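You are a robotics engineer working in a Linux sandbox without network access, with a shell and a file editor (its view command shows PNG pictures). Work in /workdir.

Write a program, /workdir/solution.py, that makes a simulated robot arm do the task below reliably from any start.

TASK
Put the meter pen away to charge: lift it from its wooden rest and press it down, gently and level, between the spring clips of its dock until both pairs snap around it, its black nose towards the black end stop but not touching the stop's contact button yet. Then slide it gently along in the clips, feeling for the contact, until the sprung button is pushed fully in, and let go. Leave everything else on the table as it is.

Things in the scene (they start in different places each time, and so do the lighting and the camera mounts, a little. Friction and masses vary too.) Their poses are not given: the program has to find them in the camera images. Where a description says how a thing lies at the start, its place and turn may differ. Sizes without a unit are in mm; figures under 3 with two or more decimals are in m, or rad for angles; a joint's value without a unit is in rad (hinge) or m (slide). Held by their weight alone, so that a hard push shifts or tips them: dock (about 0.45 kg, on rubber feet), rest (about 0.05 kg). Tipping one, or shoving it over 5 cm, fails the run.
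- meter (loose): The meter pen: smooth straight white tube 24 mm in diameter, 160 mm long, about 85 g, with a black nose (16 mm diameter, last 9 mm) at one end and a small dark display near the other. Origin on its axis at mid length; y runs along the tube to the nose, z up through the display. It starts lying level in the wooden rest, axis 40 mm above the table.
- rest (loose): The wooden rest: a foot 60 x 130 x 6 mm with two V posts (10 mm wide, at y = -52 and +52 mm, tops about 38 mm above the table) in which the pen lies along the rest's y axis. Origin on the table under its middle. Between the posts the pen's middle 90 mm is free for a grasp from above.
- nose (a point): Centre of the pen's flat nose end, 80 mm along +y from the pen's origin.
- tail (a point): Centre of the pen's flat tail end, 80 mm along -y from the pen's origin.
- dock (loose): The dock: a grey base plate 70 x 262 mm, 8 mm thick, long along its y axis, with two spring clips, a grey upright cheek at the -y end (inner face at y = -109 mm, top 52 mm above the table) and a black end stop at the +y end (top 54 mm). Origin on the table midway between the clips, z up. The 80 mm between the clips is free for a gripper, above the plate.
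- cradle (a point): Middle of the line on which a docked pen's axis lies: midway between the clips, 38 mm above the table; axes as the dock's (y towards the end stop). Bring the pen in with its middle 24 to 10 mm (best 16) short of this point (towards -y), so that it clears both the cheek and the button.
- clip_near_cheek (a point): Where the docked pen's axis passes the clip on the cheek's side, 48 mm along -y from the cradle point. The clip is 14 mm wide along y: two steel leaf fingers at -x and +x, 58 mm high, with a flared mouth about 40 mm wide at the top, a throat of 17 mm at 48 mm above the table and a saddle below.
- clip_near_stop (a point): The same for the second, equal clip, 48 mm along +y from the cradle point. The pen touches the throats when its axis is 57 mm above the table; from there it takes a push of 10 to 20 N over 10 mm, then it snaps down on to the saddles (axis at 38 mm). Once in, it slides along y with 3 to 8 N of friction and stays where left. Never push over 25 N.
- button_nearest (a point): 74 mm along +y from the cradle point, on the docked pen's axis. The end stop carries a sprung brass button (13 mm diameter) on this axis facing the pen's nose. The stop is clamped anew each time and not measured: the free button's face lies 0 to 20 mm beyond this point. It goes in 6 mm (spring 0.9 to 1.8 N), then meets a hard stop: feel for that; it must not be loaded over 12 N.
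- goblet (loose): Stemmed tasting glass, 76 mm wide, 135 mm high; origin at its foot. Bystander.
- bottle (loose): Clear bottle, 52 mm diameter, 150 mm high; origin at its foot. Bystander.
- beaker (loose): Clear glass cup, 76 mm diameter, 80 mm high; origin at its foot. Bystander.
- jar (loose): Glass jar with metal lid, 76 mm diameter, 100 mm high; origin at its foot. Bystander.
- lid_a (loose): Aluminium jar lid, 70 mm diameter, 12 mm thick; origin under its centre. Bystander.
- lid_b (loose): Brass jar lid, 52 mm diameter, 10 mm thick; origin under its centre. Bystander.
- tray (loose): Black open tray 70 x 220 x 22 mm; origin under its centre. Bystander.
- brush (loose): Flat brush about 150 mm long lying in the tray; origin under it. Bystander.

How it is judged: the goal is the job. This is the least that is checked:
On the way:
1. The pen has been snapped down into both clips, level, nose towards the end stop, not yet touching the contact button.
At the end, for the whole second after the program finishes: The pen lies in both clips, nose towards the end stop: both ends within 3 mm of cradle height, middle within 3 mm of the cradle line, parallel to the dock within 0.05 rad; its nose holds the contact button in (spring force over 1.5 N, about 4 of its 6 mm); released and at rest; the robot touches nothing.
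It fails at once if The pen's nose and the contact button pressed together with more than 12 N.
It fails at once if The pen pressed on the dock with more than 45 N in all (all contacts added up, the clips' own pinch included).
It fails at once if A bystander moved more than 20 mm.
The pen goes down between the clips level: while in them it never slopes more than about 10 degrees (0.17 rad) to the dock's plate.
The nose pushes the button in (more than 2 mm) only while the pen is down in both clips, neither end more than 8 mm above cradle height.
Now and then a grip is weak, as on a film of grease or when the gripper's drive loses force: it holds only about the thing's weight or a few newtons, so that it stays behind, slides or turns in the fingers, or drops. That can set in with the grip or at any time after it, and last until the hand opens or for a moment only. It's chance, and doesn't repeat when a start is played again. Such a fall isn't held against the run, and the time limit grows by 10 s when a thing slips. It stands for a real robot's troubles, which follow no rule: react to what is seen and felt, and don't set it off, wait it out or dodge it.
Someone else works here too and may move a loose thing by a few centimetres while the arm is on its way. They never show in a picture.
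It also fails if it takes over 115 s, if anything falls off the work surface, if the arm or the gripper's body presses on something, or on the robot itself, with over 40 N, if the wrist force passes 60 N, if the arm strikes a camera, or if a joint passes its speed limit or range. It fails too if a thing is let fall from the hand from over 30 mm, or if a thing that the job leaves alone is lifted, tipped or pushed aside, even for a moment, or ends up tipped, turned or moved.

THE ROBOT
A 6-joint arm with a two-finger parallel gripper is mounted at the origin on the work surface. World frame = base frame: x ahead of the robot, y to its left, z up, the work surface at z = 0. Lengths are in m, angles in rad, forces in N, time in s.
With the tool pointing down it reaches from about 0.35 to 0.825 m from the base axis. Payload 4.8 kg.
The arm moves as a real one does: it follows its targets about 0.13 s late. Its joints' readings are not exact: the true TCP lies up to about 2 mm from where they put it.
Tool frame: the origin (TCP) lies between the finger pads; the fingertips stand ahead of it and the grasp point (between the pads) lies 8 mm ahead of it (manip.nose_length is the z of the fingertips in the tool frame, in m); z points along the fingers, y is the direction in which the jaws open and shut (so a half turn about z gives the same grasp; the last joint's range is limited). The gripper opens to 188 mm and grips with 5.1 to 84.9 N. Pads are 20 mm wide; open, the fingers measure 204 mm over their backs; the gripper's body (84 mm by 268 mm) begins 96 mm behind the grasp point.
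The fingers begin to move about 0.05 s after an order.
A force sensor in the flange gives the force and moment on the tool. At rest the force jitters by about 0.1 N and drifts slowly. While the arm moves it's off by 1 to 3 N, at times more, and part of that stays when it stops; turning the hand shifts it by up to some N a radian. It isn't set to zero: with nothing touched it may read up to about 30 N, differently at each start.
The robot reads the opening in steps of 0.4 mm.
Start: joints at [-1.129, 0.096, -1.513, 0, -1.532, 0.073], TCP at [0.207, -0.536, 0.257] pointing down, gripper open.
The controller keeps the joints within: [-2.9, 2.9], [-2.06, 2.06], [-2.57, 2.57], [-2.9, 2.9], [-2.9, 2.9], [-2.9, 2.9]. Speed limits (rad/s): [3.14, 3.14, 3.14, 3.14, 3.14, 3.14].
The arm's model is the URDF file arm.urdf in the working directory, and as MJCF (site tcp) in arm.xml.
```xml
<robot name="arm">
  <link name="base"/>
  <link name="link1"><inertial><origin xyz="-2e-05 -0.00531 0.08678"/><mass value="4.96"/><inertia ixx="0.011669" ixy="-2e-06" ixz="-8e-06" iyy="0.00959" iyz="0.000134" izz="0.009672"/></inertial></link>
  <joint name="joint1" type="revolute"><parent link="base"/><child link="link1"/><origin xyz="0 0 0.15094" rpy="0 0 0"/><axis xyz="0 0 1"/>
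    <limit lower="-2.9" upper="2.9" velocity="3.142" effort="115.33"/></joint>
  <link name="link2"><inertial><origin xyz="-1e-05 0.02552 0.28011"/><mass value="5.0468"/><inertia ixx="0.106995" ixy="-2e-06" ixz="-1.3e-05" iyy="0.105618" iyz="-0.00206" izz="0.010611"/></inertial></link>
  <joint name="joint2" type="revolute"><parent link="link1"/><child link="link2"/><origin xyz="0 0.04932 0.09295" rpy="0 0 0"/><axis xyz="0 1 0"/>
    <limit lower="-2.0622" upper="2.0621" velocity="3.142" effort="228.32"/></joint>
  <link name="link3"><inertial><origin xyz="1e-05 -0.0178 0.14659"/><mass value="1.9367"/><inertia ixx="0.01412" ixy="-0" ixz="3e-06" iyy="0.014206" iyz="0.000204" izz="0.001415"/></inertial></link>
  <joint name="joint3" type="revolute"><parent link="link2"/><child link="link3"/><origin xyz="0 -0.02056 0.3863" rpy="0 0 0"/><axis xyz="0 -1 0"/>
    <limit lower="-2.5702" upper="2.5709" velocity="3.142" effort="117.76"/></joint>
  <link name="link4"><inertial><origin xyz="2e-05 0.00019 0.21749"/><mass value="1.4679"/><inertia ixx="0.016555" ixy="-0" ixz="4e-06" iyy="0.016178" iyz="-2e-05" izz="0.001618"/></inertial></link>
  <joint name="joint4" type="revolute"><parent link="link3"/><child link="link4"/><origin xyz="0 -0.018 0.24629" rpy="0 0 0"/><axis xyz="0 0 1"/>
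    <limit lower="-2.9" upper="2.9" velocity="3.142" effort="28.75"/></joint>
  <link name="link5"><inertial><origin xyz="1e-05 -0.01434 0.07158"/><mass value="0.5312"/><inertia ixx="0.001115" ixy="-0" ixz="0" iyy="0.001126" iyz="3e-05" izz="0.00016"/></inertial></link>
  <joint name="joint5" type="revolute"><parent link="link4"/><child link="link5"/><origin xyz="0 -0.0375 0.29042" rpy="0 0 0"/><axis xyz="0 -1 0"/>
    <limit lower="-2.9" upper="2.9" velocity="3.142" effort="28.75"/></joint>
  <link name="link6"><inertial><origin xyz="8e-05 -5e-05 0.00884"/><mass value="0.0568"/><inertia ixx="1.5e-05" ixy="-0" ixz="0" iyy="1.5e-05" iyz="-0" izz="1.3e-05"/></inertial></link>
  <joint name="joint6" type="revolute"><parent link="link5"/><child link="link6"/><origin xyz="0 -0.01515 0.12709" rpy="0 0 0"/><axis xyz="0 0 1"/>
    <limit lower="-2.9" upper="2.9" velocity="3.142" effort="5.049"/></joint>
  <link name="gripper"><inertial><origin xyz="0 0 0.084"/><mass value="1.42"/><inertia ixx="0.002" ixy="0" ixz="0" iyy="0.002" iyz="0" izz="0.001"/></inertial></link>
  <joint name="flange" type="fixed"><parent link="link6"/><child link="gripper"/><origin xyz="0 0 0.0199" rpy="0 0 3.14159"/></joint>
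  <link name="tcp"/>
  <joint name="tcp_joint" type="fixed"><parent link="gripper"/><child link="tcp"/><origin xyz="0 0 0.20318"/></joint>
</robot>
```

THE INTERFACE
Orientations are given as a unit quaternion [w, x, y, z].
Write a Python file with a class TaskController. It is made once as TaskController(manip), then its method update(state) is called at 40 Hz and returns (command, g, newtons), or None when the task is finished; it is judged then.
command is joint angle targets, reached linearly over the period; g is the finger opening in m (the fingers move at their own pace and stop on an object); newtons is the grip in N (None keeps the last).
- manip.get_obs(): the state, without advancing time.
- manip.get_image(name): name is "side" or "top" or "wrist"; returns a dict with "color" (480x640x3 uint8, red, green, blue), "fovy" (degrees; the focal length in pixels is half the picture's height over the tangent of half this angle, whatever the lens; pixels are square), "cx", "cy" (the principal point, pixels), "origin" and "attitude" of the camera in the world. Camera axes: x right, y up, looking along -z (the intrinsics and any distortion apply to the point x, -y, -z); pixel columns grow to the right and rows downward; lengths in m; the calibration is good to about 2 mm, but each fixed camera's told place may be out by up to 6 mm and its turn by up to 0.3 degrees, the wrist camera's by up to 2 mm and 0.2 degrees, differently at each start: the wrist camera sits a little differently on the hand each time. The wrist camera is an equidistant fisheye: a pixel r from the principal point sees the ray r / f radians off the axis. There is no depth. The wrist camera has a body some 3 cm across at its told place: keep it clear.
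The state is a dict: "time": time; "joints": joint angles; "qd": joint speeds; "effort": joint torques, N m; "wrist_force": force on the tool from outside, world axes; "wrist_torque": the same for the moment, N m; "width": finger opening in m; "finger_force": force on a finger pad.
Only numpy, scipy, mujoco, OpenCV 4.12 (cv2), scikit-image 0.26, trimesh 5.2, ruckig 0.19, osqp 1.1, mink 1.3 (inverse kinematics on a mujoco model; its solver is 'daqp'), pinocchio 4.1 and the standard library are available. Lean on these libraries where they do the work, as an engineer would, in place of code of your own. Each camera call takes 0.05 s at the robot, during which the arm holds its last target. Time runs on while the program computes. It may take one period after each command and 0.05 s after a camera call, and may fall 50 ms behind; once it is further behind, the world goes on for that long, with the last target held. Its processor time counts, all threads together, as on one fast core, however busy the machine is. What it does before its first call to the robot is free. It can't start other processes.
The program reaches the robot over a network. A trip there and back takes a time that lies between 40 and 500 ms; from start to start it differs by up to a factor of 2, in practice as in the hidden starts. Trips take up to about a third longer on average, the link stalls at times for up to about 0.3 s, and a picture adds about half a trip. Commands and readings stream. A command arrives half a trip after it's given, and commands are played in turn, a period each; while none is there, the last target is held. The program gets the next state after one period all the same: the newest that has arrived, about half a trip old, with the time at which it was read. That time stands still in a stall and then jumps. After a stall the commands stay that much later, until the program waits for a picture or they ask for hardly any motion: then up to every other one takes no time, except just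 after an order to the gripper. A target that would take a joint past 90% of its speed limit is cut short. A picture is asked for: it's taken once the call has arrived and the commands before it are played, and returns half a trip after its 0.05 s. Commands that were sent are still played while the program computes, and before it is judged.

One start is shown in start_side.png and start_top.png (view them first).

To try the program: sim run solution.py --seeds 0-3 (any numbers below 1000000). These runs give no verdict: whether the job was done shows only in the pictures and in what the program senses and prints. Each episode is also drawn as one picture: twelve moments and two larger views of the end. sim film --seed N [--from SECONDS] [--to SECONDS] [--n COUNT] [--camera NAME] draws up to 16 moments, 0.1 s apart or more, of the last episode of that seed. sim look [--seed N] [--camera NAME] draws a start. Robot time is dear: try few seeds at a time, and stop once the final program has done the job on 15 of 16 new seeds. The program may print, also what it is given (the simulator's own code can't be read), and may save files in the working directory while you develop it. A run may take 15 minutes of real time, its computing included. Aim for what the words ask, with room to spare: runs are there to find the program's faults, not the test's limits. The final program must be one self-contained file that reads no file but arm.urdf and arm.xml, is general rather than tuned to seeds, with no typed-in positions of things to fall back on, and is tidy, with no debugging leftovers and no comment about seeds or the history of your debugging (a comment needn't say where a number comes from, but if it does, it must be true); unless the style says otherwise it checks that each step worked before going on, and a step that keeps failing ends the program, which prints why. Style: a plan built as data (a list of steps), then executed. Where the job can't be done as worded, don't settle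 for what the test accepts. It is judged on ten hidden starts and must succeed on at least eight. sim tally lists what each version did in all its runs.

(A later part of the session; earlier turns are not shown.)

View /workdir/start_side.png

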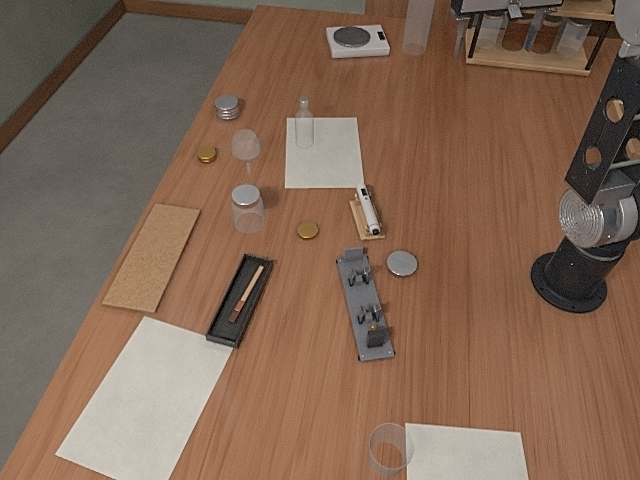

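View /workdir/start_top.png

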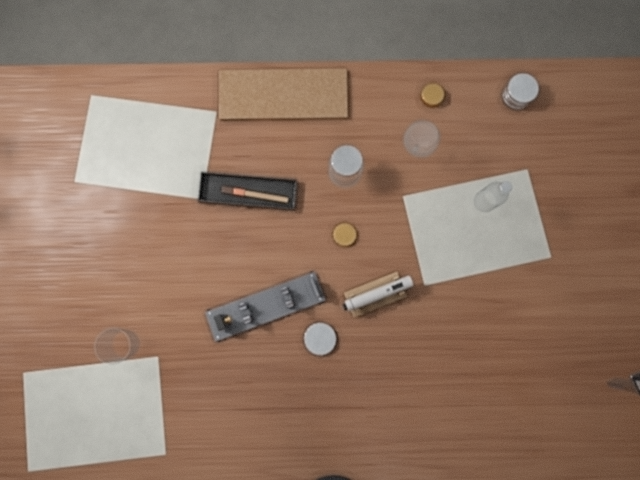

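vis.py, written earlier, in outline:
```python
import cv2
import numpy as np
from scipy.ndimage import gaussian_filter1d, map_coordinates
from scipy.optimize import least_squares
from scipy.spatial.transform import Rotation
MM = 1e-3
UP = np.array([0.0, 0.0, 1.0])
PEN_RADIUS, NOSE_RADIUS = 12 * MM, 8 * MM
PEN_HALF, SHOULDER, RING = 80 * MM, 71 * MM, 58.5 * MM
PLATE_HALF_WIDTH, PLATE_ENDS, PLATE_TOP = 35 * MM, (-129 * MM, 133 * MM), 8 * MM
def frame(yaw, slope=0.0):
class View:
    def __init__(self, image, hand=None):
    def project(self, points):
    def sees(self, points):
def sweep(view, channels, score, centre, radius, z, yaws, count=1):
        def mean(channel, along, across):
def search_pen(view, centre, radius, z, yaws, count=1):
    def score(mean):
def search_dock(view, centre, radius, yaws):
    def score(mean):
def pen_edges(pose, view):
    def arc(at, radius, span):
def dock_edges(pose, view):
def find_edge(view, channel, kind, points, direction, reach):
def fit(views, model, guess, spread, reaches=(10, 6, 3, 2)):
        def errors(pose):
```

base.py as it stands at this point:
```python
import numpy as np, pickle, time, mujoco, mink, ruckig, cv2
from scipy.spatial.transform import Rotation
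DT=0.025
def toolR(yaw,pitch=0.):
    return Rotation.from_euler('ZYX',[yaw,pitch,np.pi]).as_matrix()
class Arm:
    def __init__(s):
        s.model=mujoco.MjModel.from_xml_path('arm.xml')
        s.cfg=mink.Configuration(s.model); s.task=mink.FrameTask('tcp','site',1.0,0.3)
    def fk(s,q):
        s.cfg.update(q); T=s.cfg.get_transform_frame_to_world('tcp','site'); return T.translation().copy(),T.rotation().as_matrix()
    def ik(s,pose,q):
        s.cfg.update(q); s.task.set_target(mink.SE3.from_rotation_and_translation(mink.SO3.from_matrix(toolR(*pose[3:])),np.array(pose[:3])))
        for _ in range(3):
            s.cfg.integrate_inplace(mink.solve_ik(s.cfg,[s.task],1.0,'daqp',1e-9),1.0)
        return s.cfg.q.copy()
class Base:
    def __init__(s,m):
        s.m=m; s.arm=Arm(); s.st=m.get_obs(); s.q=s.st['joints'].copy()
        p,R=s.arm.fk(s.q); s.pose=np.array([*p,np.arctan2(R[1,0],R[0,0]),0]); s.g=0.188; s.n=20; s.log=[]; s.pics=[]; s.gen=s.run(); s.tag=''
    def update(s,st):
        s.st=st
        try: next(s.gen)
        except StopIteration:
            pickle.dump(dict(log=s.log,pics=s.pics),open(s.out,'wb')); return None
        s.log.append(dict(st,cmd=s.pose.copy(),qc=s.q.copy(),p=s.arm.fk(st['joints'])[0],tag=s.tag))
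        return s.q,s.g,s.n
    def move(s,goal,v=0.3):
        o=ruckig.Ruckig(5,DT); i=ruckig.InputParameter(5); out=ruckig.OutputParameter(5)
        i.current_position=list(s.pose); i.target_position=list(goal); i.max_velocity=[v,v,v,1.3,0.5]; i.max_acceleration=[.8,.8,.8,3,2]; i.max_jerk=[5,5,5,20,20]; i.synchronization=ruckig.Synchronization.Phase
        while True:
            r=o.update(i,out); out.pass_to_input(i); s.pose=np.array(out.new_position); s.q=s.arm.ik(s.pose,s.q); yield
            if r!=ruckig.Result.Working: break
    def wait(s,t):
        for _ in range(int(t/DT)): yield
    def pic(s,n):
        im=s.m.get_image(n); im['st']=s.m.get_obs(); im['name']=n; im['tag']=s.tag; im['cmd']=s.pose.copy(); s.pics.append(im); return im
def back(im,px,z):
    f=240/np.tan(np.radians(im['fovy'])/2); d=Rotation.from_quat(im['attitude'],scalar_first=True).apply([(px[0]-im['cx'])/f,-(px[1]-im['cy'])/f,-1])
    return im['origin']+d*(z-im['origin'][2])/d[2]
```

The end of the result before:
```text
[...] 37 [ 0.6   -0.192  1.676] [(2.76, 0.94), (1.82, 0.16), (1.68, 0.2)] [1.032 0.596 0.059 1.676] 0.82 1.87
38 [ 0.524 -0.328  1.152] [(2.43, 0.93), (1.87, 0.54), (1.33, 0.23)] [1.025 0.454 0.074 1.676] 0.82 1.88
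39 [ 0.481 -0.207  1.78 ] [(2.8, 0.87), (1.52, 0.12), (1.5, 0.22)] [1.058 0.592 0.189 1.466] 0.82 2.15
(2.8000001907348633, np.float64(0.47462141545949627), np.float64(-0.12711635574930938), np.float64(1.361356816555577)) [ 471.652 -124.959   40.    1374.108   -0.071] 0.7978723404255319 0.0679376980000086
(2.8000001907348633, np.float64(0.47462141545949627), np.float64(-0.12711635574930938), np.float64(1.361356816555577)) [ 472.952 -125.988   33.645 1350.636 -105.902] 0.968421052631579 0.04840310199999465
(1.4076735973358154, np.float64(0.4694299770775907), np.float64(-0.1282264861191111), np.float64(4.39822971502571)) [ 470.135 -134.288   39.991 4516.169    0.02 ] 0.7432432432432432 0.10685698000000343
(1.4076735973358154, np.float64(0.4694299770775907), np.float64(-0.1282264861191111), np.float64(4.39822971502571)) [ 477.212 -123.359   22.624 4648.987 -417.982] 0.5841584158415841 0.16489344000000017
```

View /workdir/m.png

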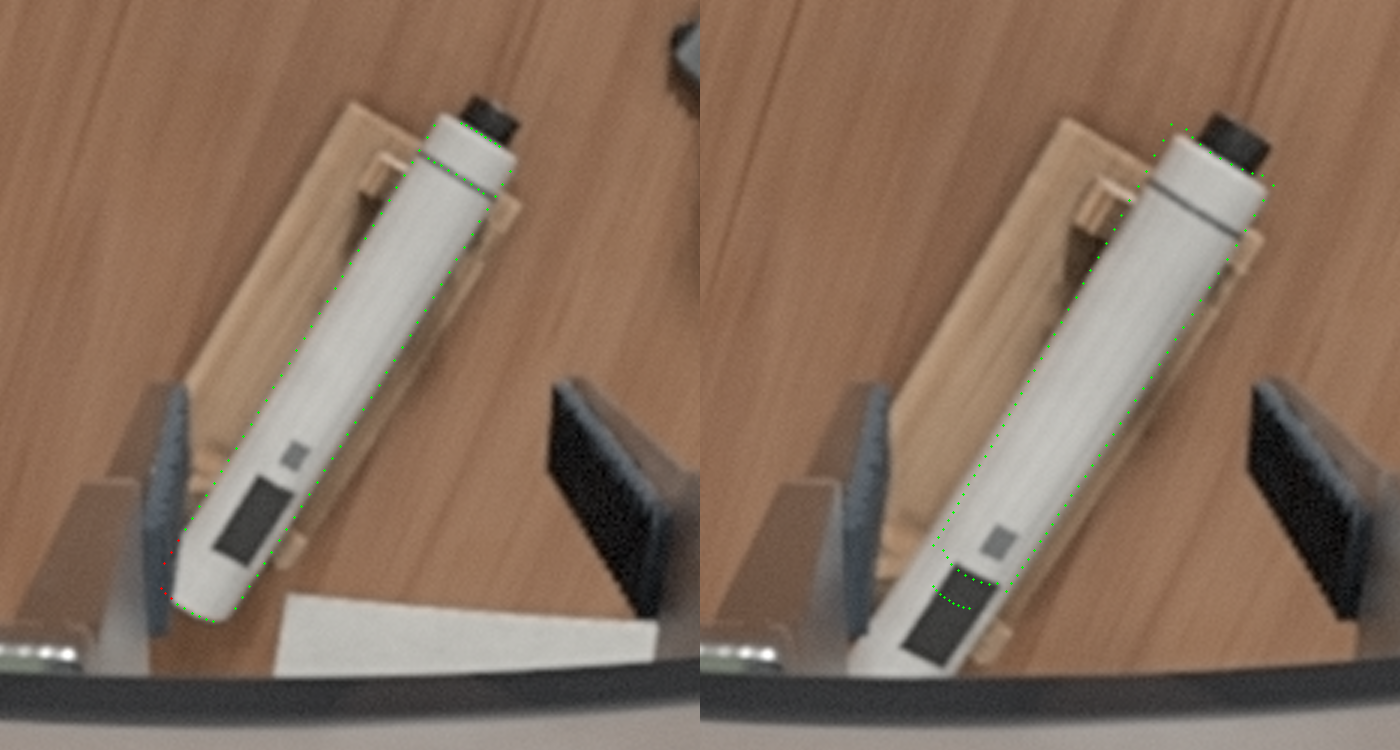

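```bash
cd /workdir; python - <<'E'
s=open('base.py').read()
s=s.replace("""def toolR(yaw,pitch=0.):
    return Rotation.from_euler('ZYX',[yaw,pitch,np.pi]).as_matrix()""","""def toolR(yaw,lean=0.):
    return Rotation.from_euler('ZYX',[yaw,0,np.pi+lean]).as_matrix()""")
s=s.replace("np.array(pose[:3])))","np.array(pose[:3])-0.008*toolR(*pose[3:])[:,2]))")
s=s.replace("s.pose=np.array([*p,","s.pose=np.array([*(p+0.008*R[:,2]),")
s=s.replace("p=s.arm.fk(st['joints'])[0],","p=(lambda a:a[0]+.008*a[1][:,2])(s.arm.fk(st['joints'])),")
s=s.replace("def move(s,goal,v=0.3):","def move(s,goal,v=0.3,stop=None):").replace("            if r!=ruckig","            if stop and stop(): break\n            if r!=ruckig")
open('base.py','w').write(s)
E
cat vis.py base.py > probe2.py; cat >> probe2.py <<'E'
np.set_printoptions(precision=4,suppress=True)
class TaskController(Base):
    out='data/p2.pkl'
    def look(s,tag,w=.7):
        yield from s.wait(w); s.tag=tag; im=s.pic('wrist'); return View(im,(*s.arm.fk(im['st']['joints']),im['st']['width']))
    def run(s):
        v=View(s.pic('top')); Y=np.radians(np.arange(0,360,6))
        p=search_pen(v,np.array([.55,0]),.42,.04,Y)[0]; k=search_dock(v,np.array([.55,0]),.42,Y)
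        s.g=0.15; L=-.26
        yield from s.move([k[1],k[2],.2,k[3],0])
        yield from s.move([k[1],k[2],.15,k[3],0]); v=yield from s.look('dock0')
        k=search_dock(v,np.array(k[1:3]),.06,k[3]+np.radians(np.arange(-21,22,3))); dk,q=fit([v],dock_edges,k[1:],np.array([.01,.01,.1])); print(k,dk,q)
        yield from s.move([dk[0],dk[1],.09,dk[2],0]); v=yield from s.look('dock1')
        a=frame(dk[2])[0]
        yield from s.move([dk[0]-.11*a[0],dk[1]-.11*a[1],.09,dk[2],0]); v=yield from s.look('dock2')
        yield from s.move([dk[0],dk[1],.13,dk[2],L]); v=yield from s.look('dock3')
        a=frame(p[3])[0]
        yield from s.move([p[1]-.04*a[0],p[2]-.04*a[1],.13,p[3],L]); v=yield from s.look('pen0')
        c=search_pen(v,np.array(p[1:3]),.06,.04,Y)[0]; pen,q=fit([v],pen_edges,[c[1],c[2],.04,c[3],0],np.array([.01,.01,1e-4,.1,1e-3])); print(c,pen,q)
        a,l,_=frame(pen[3])
        yield from s.move([*(pen[:2]-.04*a[:2]),.13,pen[3],0.1]); v=yield from s.look('pen1')
        s.g=.06
        yield from s.move([*(pen[:2]),.09,pen[3],L]); v=yield from s.look('pen2')
        yield from s.move([*(pen[:2]),.041,pen[3],L],.1); v=yield from s.look('pen3')
        s.g=0;s.n=50; v=yield from s.look('grip',1.2)
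        yield from s.move([*(pen[:2]),.11,pen[3],L],.1); v=yield from s.look('lift')
        a=frame(dk[2])[0]; c=dk[:2]-.016*a[:2]
        yield from s.move([*c,.11,dk[2],L]); v=yield from s.look('over')
        dk,q=fit([v],dock_edges,dk,np.array([.01,.01,.1])); print(dk,q)
        a=frame(dk[2])[0]; c=dk[:2]-.016*a[:2]
        yield from s.move([*c,.07,dk[2],L],.1); v=yield from s.look('low')
        f0=s.st['wrist_force'].copy(); s.tag='press'
        yield from s.move([*c,.038,dk[2],L],.006,lambda:s.st['wrist_force'][2]-f0[2]>22); v=yield from s.look('pressed')
        s.tag='slide'; z=s.pose[2]
        yield from s.move([*(c+.008*a[:2]),z,dk[2],L],.004); v=yield from s.look('slid')
        fr=-(s.st['wrist_force']-f0)@a; print('friction',fr)
        yield from s.move([*(c+.04*a[:2]),z,dk[2],L],.002,lambda:-(s.st['wrist_force']-f0)@a>fr+5); v=yield from s.look('stop')
        s.g=.06;  v=yield from s.look('open',1)
        yield from s.move([*s.pose[:2],.1,dk[2],L],.1); v=yield from s.look('end')
        s.log[0]['dk']=dk
E
sim run probe2.py --seeds 1; cat > show.py <<'E'
import pickle,cv2,numpy as np,sys
d=pickle.load(open(sys.argv[1],'rb'));ims=[]
for p in d['pics']:
    if p['name']=='wrist':
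        im=np.ascontiguousarray(p['color'][:370,120:560,::-1]);cv2.putText(im,p['tag'],(5,20),0,.7,(0,255,0),2);ims.append(im)
while len(ims)%4: ims.append(ims[0]*0)
cv2.imwrite('m.png',np.vstack([np.hstack(ims[i:i+4]) for i in range(0,len(ims),4)]))
E
python show.py data/p2.pkl; python -c "import matplotlib"
```

View /workdir/m.png

```text
seed 1: ran (59.07 s, 1.93 s of it while the program computed)
  peaks (forces smoothed over 0.04 s; joint_speed as a share of its limit): {'wrist_N': 14.14, 'joint_speed': 0.26}
  printed:
    (0.9964500665664673, np.float64(0.45547659104025034), np.float64(0.129109740758116), np.float64(1.8849555921538759)) [0.4563 0.1279 1.8807] 1.0
    (1.5010347366333008, np.float64(0.5563971297208338), np.float64(-0.27058284633608026), np.float64(1.7802358370342162)) [ 0.557  -0.2696  0.04    1.7785 -0.    ] 0.6039603960396039
    [0.4565 0.1276 1.8809] 0.6265060240963856
    friction 4.359014510436033
seed 1 drawn, picture: /workdir/pics/film_3_1.png
1 run
Traceback (most recent call last):
  File "<string>", line 1, in <module>
    import matplotlib
ModuleNotFoundError: No module named 'matplotlib'
```

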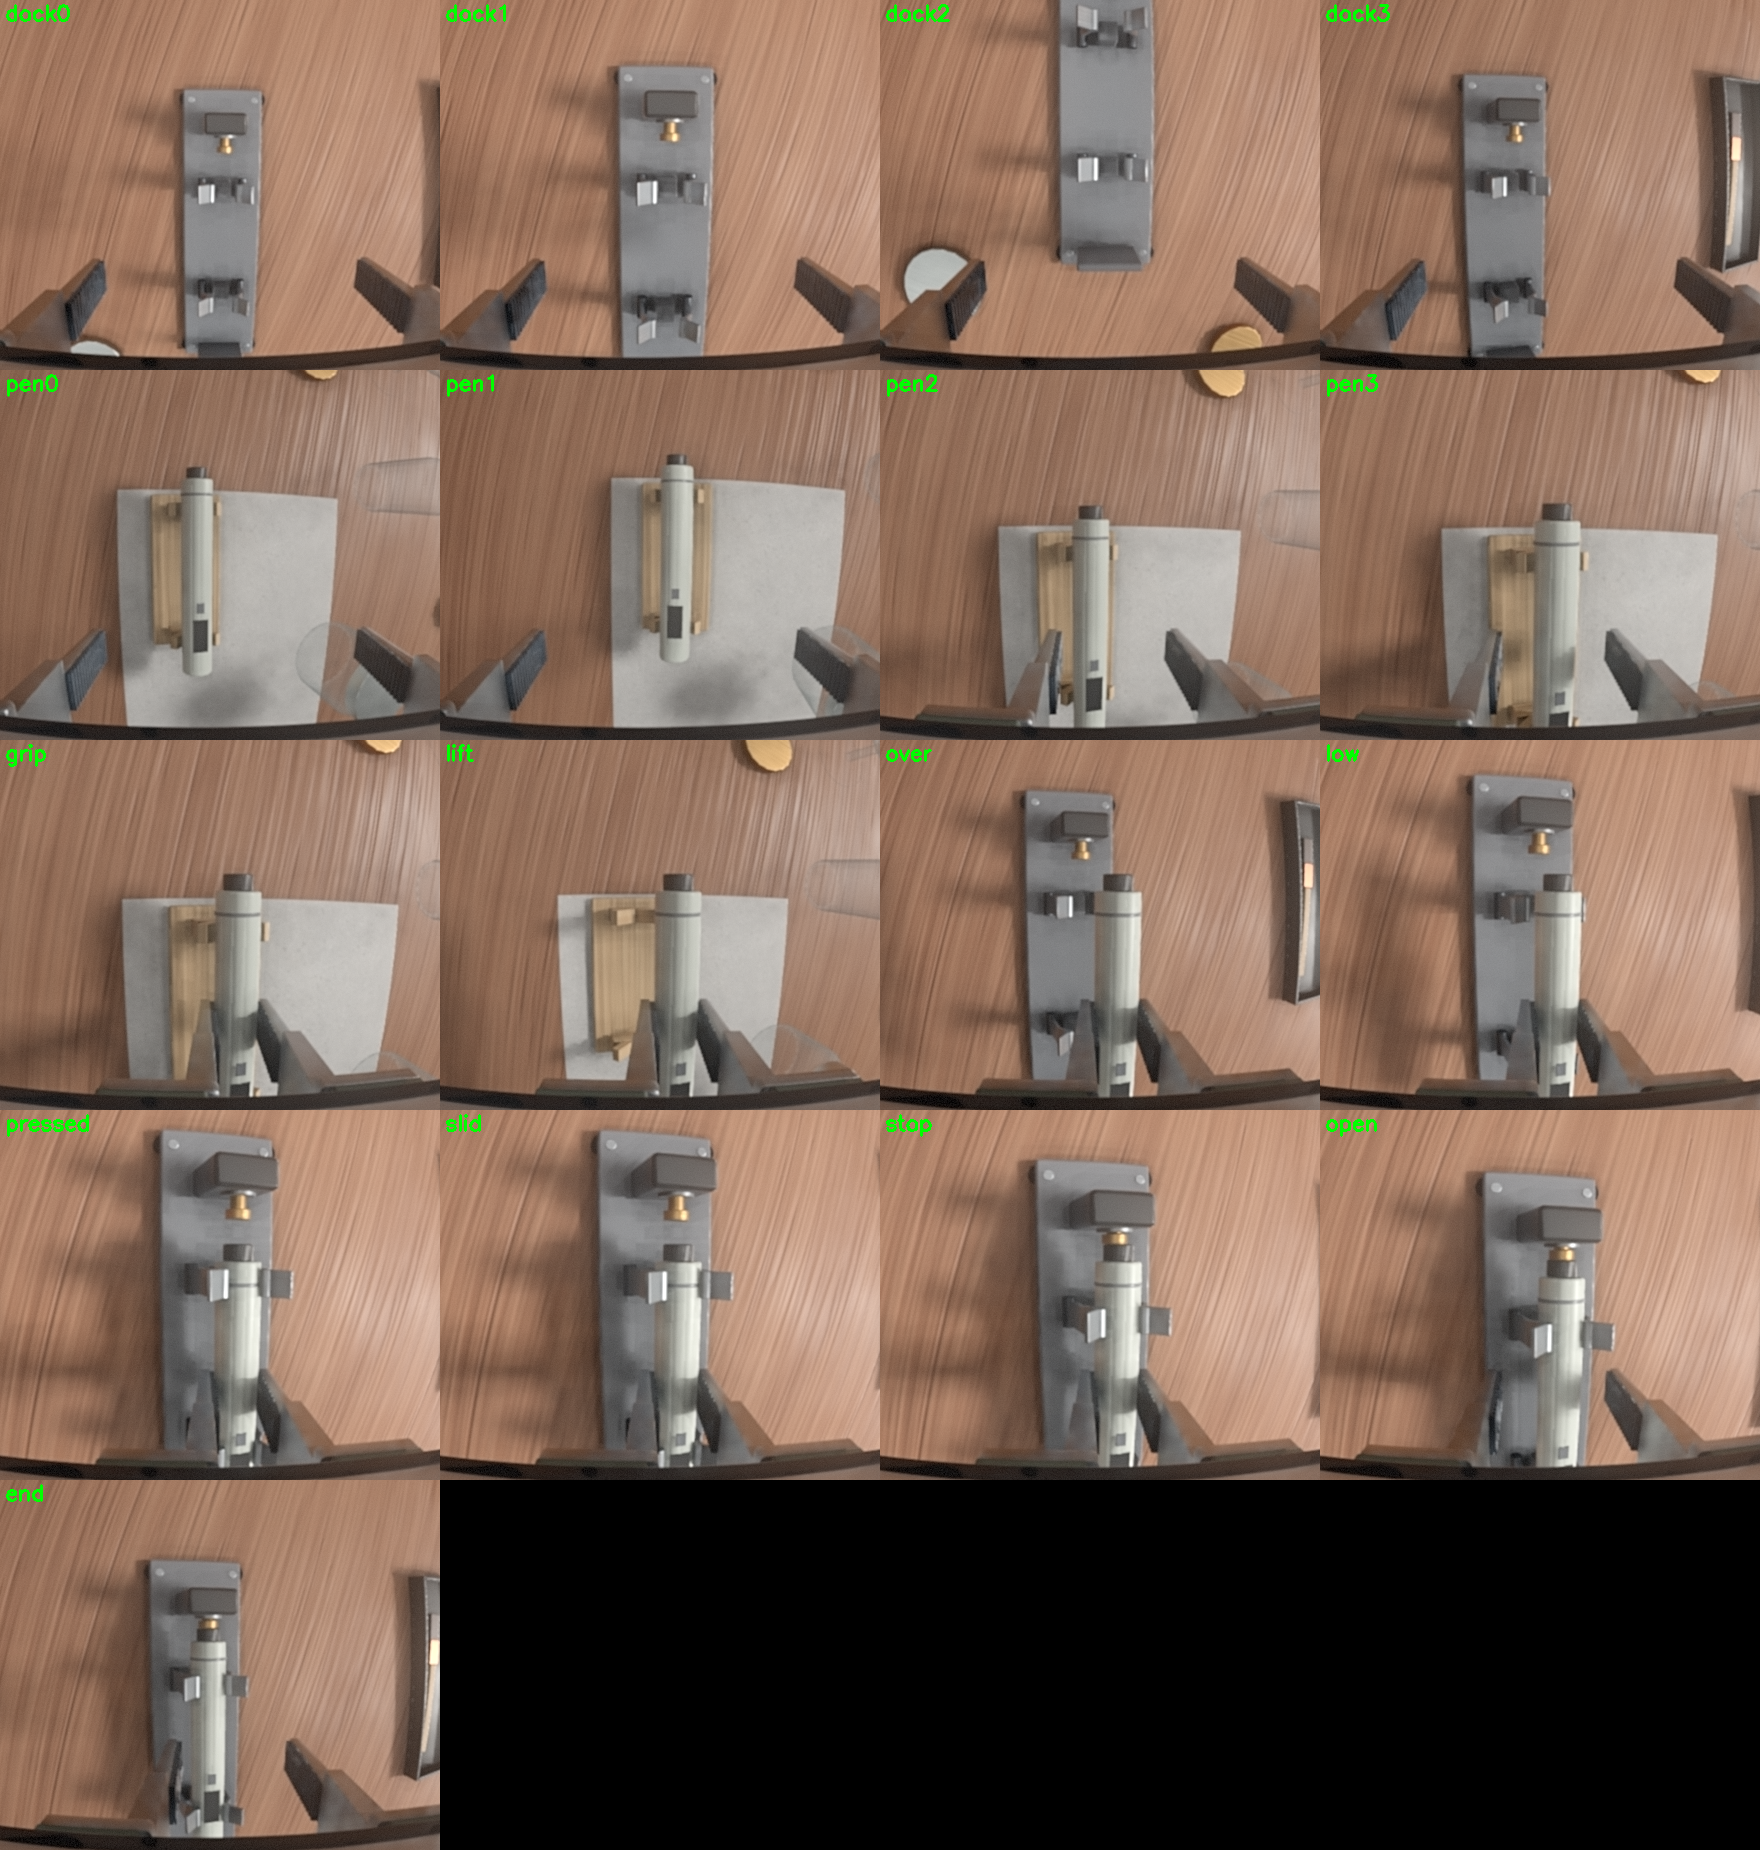

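```bash
cd /workdir; cat > lg.py <<'E'
import pickle,numpy as np,sys
from vis import frame
np.set_printoptions(precision=2,suppress=True,linewidth=200,floatmode='fixed')
d=pickle.load(open(sys.argv[1],'rb'));L=d['log'];dk=L[0]['dk'];F=frame(dk[2]);o=np.array([*dk[:2],0])
i0=[i for i,l in enumerate(L) if l['tag']=='press'][0];f0=L[i0]['wrist_force'];t0=L[i0]['wrist_torque']
for l in L[i0::8]: print(f"{l['time']:.2f} {l['tag']:8}",F@(l['cmd'][:3]-o)*1000,F@(l['p']-o)*1000,F@(l['wrist_force']-f0),F@(l['wrist_torque']-t0),round(l['width']*1000,1),round(l['finger_force'],1))
print()
i0=[i for i,l in enumerate(L) if l['tag']=='pen3'][0]
for l in L[i0:i0+130:4]: print(f"{l['time']:.2f} {l['tag']:8}",l['cmd'][:3]*1000,l['p']*1000,l['wrist_force']-L[i0]['wrist_force'],round(l['width']*1000,1),round(l['finger_force'],1))
E
python lg.py data/p2.pkl
```

```text
28.55 press    [-16.00  -0.00  69.99] [-16.02  -0.08  70.10] [0.00 0.00 0.00] [0.00 0.00 0.00] 22.9 50.0
29.02 press    [-16.00  -0.00  68.86] [-16.01  -0.04  70.06] [ 0.41 -0.43  0.17] [ 0.01 -0.00 -0.00] 22.9 50.0
29.22 press    [-16.00  -0.00  67.66] [-16.01   0.05  69.43] [0.42 0.05 0.07] [0.01 0.00 0.00] 22.9 50.0
29.43 press    [-16.00  -0.00  66.46] [-16.02   0.05  68.17] [0.33 0.14 0.47] [ 0.01 -0.00  0.00] 22.9 50.0
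29.62 press    [-16.00  -0.00  65.26] [-16.01   0.01  67.03] [ 0.30 -0.17  0.27] [ 0.00 -0.01  0.00] 22.9 50.0
29.82 press    [-16.00  -0.00  64.06] [-16.01   0.00  65.90] [ 0.11 -0.03  0.24] [ 0.01 -0.00  0.00] 22.9 50.0
30.02 press    [-16.00  -0.00  62.86] [-16.00  -0.00  64.71] [0.08 0.16 0.40] [ 0.01 -0.00  0.01] 22.9 50.0
30.23 press    [-16.00  -0.00  61.66] [-16.10   0.00  63.52] [ 0.35 -0.21  0.22] [ 0.01 -0.01  0.01] 22.9 50.0
30.43 press    [-16.00  -0.00  60.46] [-16.15  -0.01  62.29] [ 0.35 -0.56  0.28] [ 0.01 -0.01 -0.01] 22.9 50.0
30.62 press    [-16.00  -0.00  59.26] [-16.15  -0.01  61.14] [ 0.50 -0.34  0.39] [ 0.01 -0.00  0.00] 22.9 50.0
30.82 press    [-16.00  -0.00  58.06] [-16.15  -0.01  59.99] [ 0.34 -0.14  0.28] [ 0.00 -0.01  0.00] 22.9 50.0
31.02 press    [-16.00  -0.00  56.86] [-16.16   0.06  58.85] [0.45 1.35 1.92] [ 0.15 -0.03  0.01] 22.9 50.0
31.23 press    [-16.00  -0.00  55.66] [-16.21  -0.04  58.31] [0.38 4.47 8.27] [ 0.59 -0.05  0.02] 22.9 50.0
31.43 press    [-16.00  -0.00  54.46] [-16.24  -0.31  57.50] [ 0.12  6.02 11.81] [ 0.63 -0.07  0.03] 22.9 50.0
31.62 press    [-16.00  -0.00  53.26] [-16.25  -0.70  56.86] [ 0.04  6.81 13.23] [ 0.68 -0.07  0.03] 22.9 50.0
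31.82 press    [-16.00  -0.00  52.06] [-16.28  -1.03  56.07] [ 0.50  7.63 15.29] [ 0.67 -0.15  0.04] 22.9 50.0
32.02 press    [-16.00  -0.00  50.86] [-16.29  -1.13  54.97] [ 0.50  7.02 14.60] [ 0.65 -0.17  0.04] 22.9 50.0
32.22 press    [-16.00  -0.00  49.66] [-16.30  -1.10  53.69] [ 0.28  7.00 14.13] [ 0.61 -0.19  0.02] 22.9 50.0
32.42 press    [-16.00  -0.00  48.46] [-16.30  -0.92  52.04] [ 0.75  5.46 11.69] [ 0.53 -0.19  0.02] 22.9 50.0
32.62 press    [-16.00  -0.00  47.26] [-16.28  -0.68  50.38] [0.39 4.72 9.50] [ 0.44 -0.15  0.01] 22.9 50.0
32.83 press    [-16.00  -0.00  46.06] [-16.26  -0.36  48.54] [0.28 3.01 6.48] [ 0.33 -0.11  0.01] 22.9 50.0
33.02 press    [-16.00  -0.00  44.86] [-16.24   0.09  46.44] [0.56 1.39 2.86] [ 0.16 -0.05  0.01] 22.9 50.0
33.23 press    [-16.00  -0.00  43.66] [-16.23   0.31  45.00] [0.19 0.88 1.19] [0.12 0.00 0.02] 22.9 50.0
33.42 press    [-16.00  -0.00  42.46] [-16.22   0.39  43.81] [ 0.49  0.45 -0.59] [0.13 0.03 0.01] 22.9 50.0
33.62 press    [-16.00  -0.00  41.26] [-16.21   0.41  42.67] [ 0.49  0.50 -1.42] [0.17 0.04 0.01] 22.9 50.0
33.83 press    [-16.00  -0.00  40.06] [-16.19   0.39  41.55] [ 0.49  0.08 -2.36] [0.22 0.04 0.01] 22.9 50.0
34.02 press    [-16.00  -0.00  38.86] [-16.18   0.18  40.55] [-0.10  0.30 -2.77] [0.22 0.03 0.01] 22.9 50.0
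34.22 press    [-16.00  -0.00  38.00] [-16.18   0.04  39.56] [ 0.18  0.68 -2.17] [0.23 0.02 0.01] 22.9 50.0
34.42 press    [-16.00  -0.00  38.00] [-16.19  -0.06  38.97] [0.49 4.02 4.43] [ 0.65 -0.12  0.04] 22.9 50.0
34.62 press    [-16.00  -0.00  38.00] [-16.20  -0.23  38.91] [0.80 5.80 8.27] [ 0.83 -0.13  0.07] 22.9 50.0
34.83 press    [-16.00  -0.00  38.00] [-16.20  -0.23  38.91] [0.69 5.68 7.73] [ 0.83 -0.13  0.07] 22.9 50.0
35.33 slide    [-15.59  -0.00  38.00] [-16.20  -0.23  38.91] [0.79 5.84 8.10] [ 0.83 -0.14  0.06] 22.9 50.0
35.51 slide    [-14.75  -0.00  38.00] [-16.20  -0.22  38.91] [0.68 5.89 8.11] [ 0.83 -0.13  0.07] 22.9 50.0
35.73 slide    [-13.91   0.00  38.00] [-16.17  -0.26  38.91] [-0.12  5.37  7.35] [0.74 0.12 0.04] 22.9 50.0
35.92 slide    [-13.07   0.00  38.00] [-16.17  -0.34  38.89] [0.25 5.75 9.36] [0.75 0.08 0.07] 22.9 50.0
36.12 slide    [-12.23   0.00  38.00] [-16.17  -0.39  38.88] [0.01 5.70 9.48] [0.71 0.06 0.10] 22.9 50.0
36.33 slide    [-11.39   0.00  38.00] [-16.16  -0.40  38.88] [-0.21  5.50  9.57] [0.64 0.10 0.11] 22.9 50.0
36.52 slide    [-10.55  -0.00  38.00] [-16.14  -0.43  38.87] [-0.81  5.40  9.57] [0.66 0.27 0.06] 22.9 50.0
36.73 slide    [-9.71 -0.00 38.00] [-16.08  -0.44  38.87] [-2.11  4.90  9.37] [ 0.62  0.60 -0.06] 22.9 50.0
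36.92 slide    [-8.87 -0.00 38.00] [-16.07  -0.44  38.86] [-3.01  4.96  8.98] [ 0.61  0.63 -0.10] 22.9 50.0
37.12 slide    [-8.04 -0.00 38.00] [-16.05  -0.46  38.88] [-2.93  5.14  8.64] [ 0.60  0.65 -0.16] 22.9 50.0
37.33 slide    [-8.00 -0.00 38.00] [-15.80  -0.61  38.87] [-3.91  4.19  8.17] [ 0.51  0.85 -0.20] 22.9 50.0
37.52 slide    [-8.00 -0.00 38.00] [-15.47  -0.72  38.87] [-4.00  3.90  7.54] [ 0.45  0.92 -0.22] 22.9 50.0
37.73 slide    [-8.00 -0.00 38.00] [-15.47  -0.72  38.87] [-4.20  4.21  7.64] [ 0.46  0.92 -0.23] 22.9 50.0
38.22 slid     [-7.88  0.00 38.00] [-15.47  -0.72  38.87] [-4.09  4.19  7.58] [ 0.46  0.92 -0.22] 22.9 50.0
38.42 slid     [-7.46  0.00 38.00] [-15.47  -0.73  38.88] [-4.21  3.93  7.64] [ 0.46  0.93 -0.22] 22.9 50.0
38.60 slid     [-7.04  0.00 38.00] [-15.23  -0.75  38.87] [-4.06  3.65  7.34] [ 0.42  0.95 -0.24] 22.9 50.0
38.82 slid     [-6.62 -0.00 38.00] [-14.79  -0.79  38.88] [-4.35  3.67  7.47] [ 0.44  0.90 -0.23] 22.9 50.0
39.02 slid     [-6.20 -0.00 38.00] [-14.21  -0.83  38.88] [-4.03  3.80  7.07] [ 0.44  0.91 -0.23] 22.9 50.0
39.22 slid     [-5.78 -0.00 38.00] [-13.86  -0.84  38.87] [-3.91  3.99  7.17] [ 0.46  0.94 -0.25] 22.9 50.0
39.42 slid     [-5.36 -0.00 38.00] [-13.60  -0.85  38.86] [-4.32  3.98  8.27] [ 0.39  0.97 -0.25] 22.9 50.0
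39.62 slid     [-4.94 -0.00 38.00] [-13.10  -0.87  38.85] [-4.87  3.56  8.44] [ 0.38  1.00 -0.25] 22.9 50.0
39.82 slid     [-4.52 -0.00 38.00] [-12.83  -0.89  38.86] [-4.27  4.16  8.50] [ 0.39  1.00 -0.26] 22.9 50.0
40.01 slid     [-4.10 -0.00 38.00] [-12.34  -0.90  38.84] [-4.59  4.28  8.36] [ 0.39  1.03 -0.27] 22.9 50.0
40.21 slid     [-3.68 -0.00 38.00] [-12.22  -0.92  38.85] [-4.61  4.18  8.93] [ 0.38  1.06 -0.29] 22.9 50.0
40.42 slid     [-3.26 -0.00 38.00] [-11.90  -0.93  38.85] [-4.77  4.18  8.63] [ 0.39  1.09 -0.29] 22.9 50.0
40.62 slid     [-2.84 -0.00 38.00] [-11.39  -0.96  38.85] [-4.76  3.77  8.96] [ 0.38  1.06 -0.28] 22.9 50.0
40.81 slid     [-2.42 -0.00 38.00] [-10.99  -0.98  38.84] [-4.69  3.94  9.00] [ 0.39  1.05 -0.29] 22.9 50.0
41.02 slid     [-2.00 -0.00 38.00] [-10.76  -0.99  38.83] [-4.79  4.03  9.26] [ 0.38  1.14 -0.30] 22.9 50.0
41.22 slid     [-1.58 -0.00 38.00] [-10.20  -1.02  38.84] [-5.24  3.61  9.05] [ 0.38  1.10 -0.30] 22.9 50.0
41.42 slid     [-1.16 -0.00 38.00] [-9.84 -1.03 38.83] [-5.14  4.33  9.54] [ 0.38  1.13 -0.31] 22.9 50.0
41.60 slid     [-0.74 -0.00 38.00] [-9.59 -1.04 38.83] [-5.37  3.73  9.58] [ 0.38  1.18 -0.32] 22.9 50.0
41.82 slid     [-0.32 -0.00 38.00] [-9.17 -1.06 38.83] [-5.48  4.38 10.01] [ 0.37  1.18 -0.32] 22.9 50.0
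42.02 slid     [ 0.10 -0.00 38.00] [-8.79 -1.08 38.82] [-5.46  4.38  9.72] [ 0.38  1.22 -0.34] 22.9 50.0
42.22 slid     [ 0.52 -0.00 38.00] [-8.35 -1.10 38.82] [-5.68  4.15  9.90] [ 0.37  1.24 -0.34] 22.9 50.0
42.41 slid     [ 0.94 -0.00 38.00] [-7.97 -1.11 38.82] [-5.58  4.40 10.00] [ 0.39  1.19 -0.33] 22.9 50.0
42.62 slid     [ 1.36 -0.00 38.00] [-7.37 -1.15 38.83] [-5.21  4.47  9.66] [ 0.40  1.16 -0.32] 22.9 50.0
42.82 slid     [ 1.78 -0.00 38.00] [-6.96 -1.17 38.82] [-5.45  4.59  9.50] [ 0.42  1.16 -0.32] 22.9 50.0
43.01 slid     [ 2.20 -0.00 38.00] [-6.62 -1.18 38.82] [-5.82  4.68  9.25] [ 0.43  1.22 -0.32] 22.9 50.0
43.22 slid     [ 2.62 -0.00 38.00] [-6.02 -1.21 38.83] [-5.02  4.73  9.67] [ 0.45  1.15 -0.32] 22.9 50.0
43.42 slid     [ 3.04 -0.00 38.00] [-5.95 -1.20 38.81] [-5.91  4.39 10.12] [ 0.35  1.30 -0.35] 22.9 50.0
43.62 slid     [ 3.46  0.00 38.00] [-5.60 -1.20 38.80] [-5.89  4.41 10.60] [ 0.37  1.32 -0.36] 22.9 50.0
43.82 slid     [ 3.88  0.00 38.00] [-5.10 -1.23 38.80] [-5.88  4.21 10.42] [ 0.37  1.26 -0.34] 22.9 50.0
44.02 slid     [ 4.30  0.00 38.00] [-4.58 -1.25 38.79] [-5.85  4.48 11.08] [ 0.36  1.27 -0.35] 22.9 50.0
44.22 slid     [ 4.72  0.00 38.00] [-4.39 -1.25 38.79] [-6.58  4.45 11.03] [ 0.36  1.35 -0.37] 22.9 50.0
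44.42 slid     [ 5.14 -0.00 38.00] [-3.92 -1.27 38.79] [-5.71  4.59 10.96] [ 0.37  1.28 -0.35] 22.9 50.0
44.61 slid     [ 5.56 -0.00 38.00] [-3.47 -1.30 38.79] [-6.57  4.39 10.67] [ 0.36  1.33 -0.36] 22.9 50.0
44.82 slid     [ 5.98 -0.00 38.00] [-3.43 -1.29 38.79] [-7.59  4.53 10.40] [ 0.37  1.54 -0.41] 22.9 50.0
45.01 slid     [ 6.40 -0.00 38.00] [-3.13 -1.29 38.78] [-7.70  4.45 10.88] [ 0.37  1.61 -0.43] 22.9 50.0
45.21 slid     [ 6.82 -0.00 38.00] [-2.78 -1.30 38.78] [-7.49  4.74 10.89] [ 0.41  1.60 -0.43] 22.9 50.0
45.42 slid     [ 7.24 -0.00 38.00] [-2.33 -1.32 38.79] [-7.64  4.38 10.91] [ 0.43  1.58 -0.43] 22.9 50.0
45.62 slid     [ 7.66 -0.00 38.00] [-1.92 -1.33 38.79] [-7.47  4.73 10.55] [ 0.45  1.59 -0.43] 22.9 50.0
45.82 slid     [ 8.08 -0.00 38.00] [-1.50 -1.34 38.79] [-7.95  4.73 10.69] [ 0.47  1.61 -0.44] 22.9 50.0
46.02 slid     [ 8.50 -0.00 38.00] [-0.89 -1.60 38.79] [-7.34  3.66 10.10] [ 0.21  1.57 -0.42] 22.9 50.0
46.22 slid     [ 8.92 -0.00 38.00] [-0.63 -1.57 38.78] [-7.46  4.41 11.02] [ 0.31  1.65 -0.44] 22.9 50.0
46.42 slid     [ 9.34 -0.00 38.00] [-0.28 -1.56 38.78] [-7.44  4.81 11.42] [ 0.35  1.66 -0.45] 22.9 50.0
46.61 slid     [ 9.76 -0.00 38.00] [ 0.18 -1.57 38.78] [-7.72  5.04 11.90] [ 0.38  1.61 -0.43] 22.9 50.0
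46.82 slid     [10.18  0.00 38.00] [ 0.59 -1.58 38.77] [-7.78  4.79 11.76] [ 0.38  1.62 -0.45] 22.9 50.0
47.02 slid     [10.60  0.00 38.00] [ 0.82 -1.58 38.77] [-7.76  4.79 11.75] [ 0.38  1.72 -0.47] 22.9 50.0
47.21 slid     [11.02  0.00 38.00] [ 1.17 -1.58 38.76] [-8.25  4.98 11.93] [ 0.39  1.75 -0.46] 22.9 50.0
47.42 slid     [11.44  0.00 38.00] [ 1.57 -1.61 38.77] [-8.45  4.93 11.92] [ 0.39  1.76 -0.47] 22.9 50.0
47.62 slid     [11.86  0.00 38.00] [ 2.12 -1.62 38.77] [-8.23  4.70 12.01] [ 0.39  1.72 -0.46] 22.9 50.0
47.82 slid     [12.28 -0.00 38.00] [ 2.51 -1.62 38.76] [-8.44  4.35 12.07] [ 0.39  1.73 -0.48] 22.9 50.0
48.02 slid     [12.70 -0.00 38.00] [ 3.12 -1.87 38.78] [-7.23  2.58 10.18] [ 0.06  1.54 -0.42] 22.9 50.0
48.22 slid     [13.12 -0.00 38.00] [ 3.80 -2.10 38.80] [-7.04  1.35  8.81] [-0.04  1.45 -0.40] 22.9 50.0
48.41 slid     [13.54 -0.00 38.00] [ 4.22 -2.13 38.81] [-7.75  2.25  9.51] [ 0.06  1.61 -0.45] 22.9 50.0
48.62 slid     [13.96 -0.00 38.00] [ 4.76 -2.22 38.81] [-6.72  1.69  7.79] [-0.10  1.42 -0.39] 22.9 50.0
48.82 slid     [14.38 -0.00 38.00] [ 5.10 -2.11 38.80] [-7.20  3.40  9.68] [ 0.21  1.58 -0.46] 22.9 50.0
49.02 slid     [14.80 -0.00 38.00] [ 5.24 -2.12 38.79] [-7.97  3.07 10.16] [ 0.10  1.70 -0.50] 22.9 50.0
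49.22 slid     [15.22 -0.00 38.00] [ 5.86 -2.27 38.81] [-7.06  1.08  8.78] [-0.20  1.46 -0.43] 22.9 50.0
49.42 slid     [15.64 -0.00 38.00] [ 6.49 -2.40 38.82] [-7.00  1.00  7.90] [-0.20  1.42 -0.41] 22.9 50.0
49.62 slid     [16.06 -0.00 38.00] [ 7.08 -2.49 38.83] [-6.66  0.91  7.68] [-0.25  1.39 -0.39] 22.9 50.0
49.82 slid     [16.48 -0.00 38.00] [ 7.65 -2.55 38.83] [-6.33  0.90  7.69] [-0.27  1.37 -0.38] 22.9 50.0
50.00 slid     [16.90  0.00 38.00] [ 7.95 -2.57 38.83] [-6.75  0.39  7.23] [-0.28  1.41 -0.41] 22.9 50.0
50.22 slid     [17.32  0.00 38.00] [ 8.54 -2.60 38.83] [-6.11  0.37  6.66] [-0.31  1.26 -0.36] 22.9 50.0
50.42 slid     [17.74  0.00 38.00] [ 9.09 -2.62 38.83] [-6.29  0.19  6.98] [-0.33  1.27 -0.37] 22.9 50.0
50.62 slid     [18.16  0.00 38.00] [ 9.20 -2.61 38.83] [-7.11  0.46  7.53] [-0.37  1.42 -0.42] 22.9 50.0
50.82 slid     [18.58  0.00 38.00] [ 9.60 -2.62 38.83] [-6.84 -0.00  7.63] [-0.38  1.37 -0.41] 22.9 50.0
51.02 slid     [19.00 -0.00 38.00] [10.16 -2.62 38.82] [-6.45 -0.24  7.67] [-0.39  1.35 -0.38] 22.9 50.0
51.22 slid     [19.42 -0.00 38.00] [10.58 -2.64 38.83] [-6.39 -0.12  7.05] [-0.37  1.35 -0.39] 22.9 50.0
51.42 slid     [19.84 -0.00 38.00] [10.97 -2.65 38.83] [-6.11 -0.19  6.80] [-0.35  1.33 -0.38] 22.9 50.0
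51.61 slid     [20.26 -0.00 38.00] [11.51 -2.65 38.83] [-5.95 -0.06  6.55] [-0.36  1.31 -0.37] 22.9 50.0
51.82 slid     [20.68 -0.00 38.00] [12.03 -2.67 38.83] [-5.98  0.01  6.45] [-0.36  1.28 -0.37] 22.9 50.0
52.02 slid     [21.10 -0.00 38.00] [12.38 -2.68 38.84] [-5.85  0.34  6.29] [-0.33  1.25 -0.37] 22.9 50.0
52.22 slid     [21.52 -0.00 38.00] [12.93 -2.68 38.83] [-5.75  0.14  6.06] [-0.34  1.26 -0.36] 22.9 50.0
52.42 slid     [21.94 -0.00 38.00] [13.40 -2.69 38.84] [-5.77  0.04  6.37] [-0.33  1.24 -0.36] 22.9 50.0
52.61 slid     [22.36 -0.00 38.00] [13.43 -2.68 38.83] [-6.90  0.07  7.16] [-0.40  1.43 -0.42] 22.9 50.0
52.82 slid     [22.78 -0.00 38.00] [13.93 -2.68 38.83] [-6.09  0.05  6.97] [-0.40  1.33 -0.38] 22.9 50.0
53.02 slid     [23.20 -0.00 38.00] [14.46 -2.68 38.82] [-6.01  0.08  7.16] [-0.40  1.34 -0.37] 22.9 50.0
53.22 slid     [23.62  0.00 38.00] [14.78 -2.69 38.83] [-6.35  0.19  6.76] [-0.37  1.39 -0.40] 22.9 50.0
53.42 slid     [24.00 -0.00 38.00] [15.32 -2.69 38.83] [-5.64  0.50  6.90] [-0.36  1.28 -0.36] 22.9 50.0
53.62 slid     [24.00 -0.00 38.00] [15.84 -2.70 38.83] [-5.87  0.10  6.54] [-0.37  1.29 -0.36] 22.9 50.0
53.82 slid     [24.00 -0.00 38.00] [16.22 -2.69 38.83] [-5.56  0.24  6.56] [-0.36  1.23 -0.35] 22.9 50.0
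54.02 slid     [24.00 -0.00 38.00] [16.22 -2.70 38.83] [-5.79  0.15  6.62] [-0.36  1.25 -0.36] 22.9 50.0
54.51 stop     [24.00 -0.00 38.00] [16.22 -2.70 38.83] [-5.64  0.42  6.65] [-0.36  1.25 -0.36] 22.9 50.0
54.71 stop     [24.00 -0.00 38.00] [20.07 -1.10 37.07] [-2.49 -0.19 -0.48] [-0.09  0.22 -0.09] 31.4 0.0
54.90 stop     [24.00 -0.00 38.00] [23.26 -0.82 36.93] [0.16 0.13 0.95] [-0.04  0.01 -0.00] 59.0 0.0
55.11 stop     [24.00 -0.00 38.00] [23.80 -0.54 37.71] [0.49 0.11 0.93] [-0.04 -0.01  0.00] 60.0 0.0
55.30 stop     [24.00 -0.00 38.00] [23.85 -0.13 37.85] [ 0.68 -0.44  0.93] [-0.05  0.00  0.00] 60.0 0.0
55.81 open     [24.00 -0.00 38.83] [23.84  0.07 37.91] [ 0.68 -0.11  0.92] [-0.05  0.00  0.00] 60.0 0.0
56.01 open     [24.00 -0.00 53.86] [23.83  0.11 37.90] [ 0.54 -0.32  0.81] [-0.06 -0.00  0.01] 60.0 0.0
56.21 open     [24.00 -0.00 73.86] [23.28  3.43 41.12] [-0.24  0.45 -0.32] [ 0.05  0.01 -0.00] 60.0 0.0
56.41 open     [24.00 -0.00 93.43] [23.73  1.19 61.63] [-0.05 -0.08  0.68] [-0.06  0.01  0.00] 60.0 0.0
56.61 open     [ 24.00  -0.00 100.00] [23.95  0.30 82.55] [-0.26  0.12  0.46] [-0.05  0.01  0.01] 60.0 0.0
56.82 open     [ 24.00  -0.00 100.00] [24.05 -0.33 98.43] [ 0.24 -0.21  1.56] [-0.07  0.01 -0.00] 60.0 0.0
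57.01 open     [ 24.00  -0.00 100.00] [24.04  0.25 99.65] [0.59 0.37 1.11] [-0.05  0.00  0.00] 60.0 0.0
57.21 open     [ 24.00  -0.00 100.00] [24.05  0.16 99.80] [0.86 0.25 0.94] [-0.04  0.00  0.00] 60.0 0.0

20.70 pen3     [ 556.99 -269.60   41.00] [ 557.05 -269.92   41.21] [0.00 0.00 0.00] 60.0 0.0
21.08 pen3     [ 556.99 -269.60   41.00] [ 556.85 -269.88   41.00] [-0.28 -0.29 -0.14] 60.0 0.0
21.18 pen3     [ 556.99 -269.60   41.00] [ 556.69 -269.80   40.82] [-0.01 -0.52 -0.30] 60.0 0.0
21.28 pen3     [ 556.99 -269.60   41.00] [ 556.68 -269.79   40.80] [ 0.14 -0.28 -0.18] 46.9 0.0
21.38 pen3     [ 556.99 -269.60   41.00] [ 556.65 -269.79   40.79] [ 1.43 -0.27 -0.21] 24.0 1.4
21.48 pen3     [ 556.99 -269.60   41.00] [ 556.66 -269.79   40.78] [ 0.02 -0.05 -0.51] 22.9 50.0
21.58 pen3     [ 556.99 -269.60   41.00] [ 556.66 -269.79   40.78] [ 0.23 -0.25 -0.56] 22.9 50.0
21.68 pen3     [ 556.99 -269.60   41.00] [ 556.67 -269.79   40.78] [ 0.15 -0.16 -0.21] 22.9 50.0
21.78 pen3     [ 556.99 -269.60   41.00] [ 556.66 -269.79   40.77] [-0.01 -0.18 -0.62] 22.9 50.0
21.88 pen3     [ 556.99 -269.60   41.00] [ 556.67 -269.79   40.78] [ 0.21 -0.06 -0.49] 22.9 50.0
21.98 pen3     [ 556.99 -269.60   41.00] [ 556.67 -269.79   40.78] [ 0.05 -0.01 -0.43] 22.9 50.0
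22.08 pen3     [ 556.99 -269.60   41.00] [ 556.66 -269.79   40.78] [-0.00 -0.08 -0.47] 22.9 50.0
22.48 grip     [ 556.99 -269.60   41.10] [ 556.66 -269.78   40.78] [ 0.17  0.01 -0.49] 22.9 50.0
22.57 grip     [ 556.99 -269.60   43.81] [ 556.66 -269.79   40.78] [-0.15  0.10 -0.39] 22.9 50.0
22.68 grip     [ 556.99 -269.60   51.89] [ 556.67 -269.80   40.78] [ 0.17 -0.19 -0.21] 22.9 50.0
22.77 grip     [ 556.99 -269.60   61.86] [ 556.66 -269.79   40.78] [ 0.27 -0.12 -0.57] 22.9 50.0
22.88 grip     [ 556.99 -269.60   71.86] [ 555.94 -269.32   40.77] [ 1.22 -0.46  0.21] 22.9 50.0
22.98 grip     [ 556.99 -269.60   81.86] [ 553.03 -266.99   44.33] [-0.59  0.37 -2.77] 22.9 50.0
23.07 grip     [ 556.99 -269.60   91.86] [ 554.73 -268.13   55.39] [ 0.25  0.29 -1.71] 22.9 50.0
23.18 grip     [ 556.99 -269.60  101.68] [ 555.97 -269.09   68.54] [ 0.92 -0.06 -1.55] 22.9 50.0
23.27 grip     [ 556.99 -269.60  108.46] [ 556.39 -269.48   79.64] [-0.57  0.35 -1.15] 22.9 50.0
23.38 grip     [ 556.99 -269.60  109.99] [ 556.60 -269.74   91.12] [-0.13  0.25 -1.00] 22.9 50.0
23.47 grip     [ 556.99 -269.60  110.00] [ 556.77 -269.91   99.51] [ 0.03 -0.20 -0.93] 22.9 50.0
23.57 grip     [ 556.99 -269.60  110.00] [ 557.12 -270.18  107.45] [-0.30  0.14 -0.43] 22.9 50.0
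23.68 grip     [ 556.99 -269.60  110.00] [ 556.88 -270.08  109.58] [-0.30 -0.14 -1.11] 22.9 50.0
23.77 grip     [ 556.99 -269.60  110.00] [ 556.56 -269.91  109.60] [ 0.00  0.10 -1.46] 22.9 50.0
23.88 grip     [ 556.99 -269.60  110.00] [ 556.57 -269.94  109.67] [ 0.13  0.18 -1.38] 22.9 50.0
23.98 grip     [ 556.99 -269.60  110.00] [ 556.62 -269.98  109.75] [ 0.26 -0.13 -1.73] 22.9 50.0
24.07 grip     [ 556.99 -269.60  110.00] [ 556.67 -270.00  109.80] [-0.16  0.02 -1.66] 22.9 50.0
24.47 lift     [ 556.78 -268.76  110.00] [ 556.71 -270.04  109.87] [-0.25  0.06 -1.46] 22.9 50.0
24.57 lift     [ 555.33 -262.98  110.00] [ 556.72 -270.04  109.87] [-0.35 -0.24 -1.64] 22.9 50.0
24.67 lift     [ 551.92 -249.38  110.00] [ 556.89 -269.68  109.90] [ 0.18 -0.08 -1.87] 22.9 50.0
24.77 lift     [ 546.51 -227.80  110.00] [ 557.51 -269.07  111.61] [ 0.61  0.01 -2.63] 22.9 50.0
```

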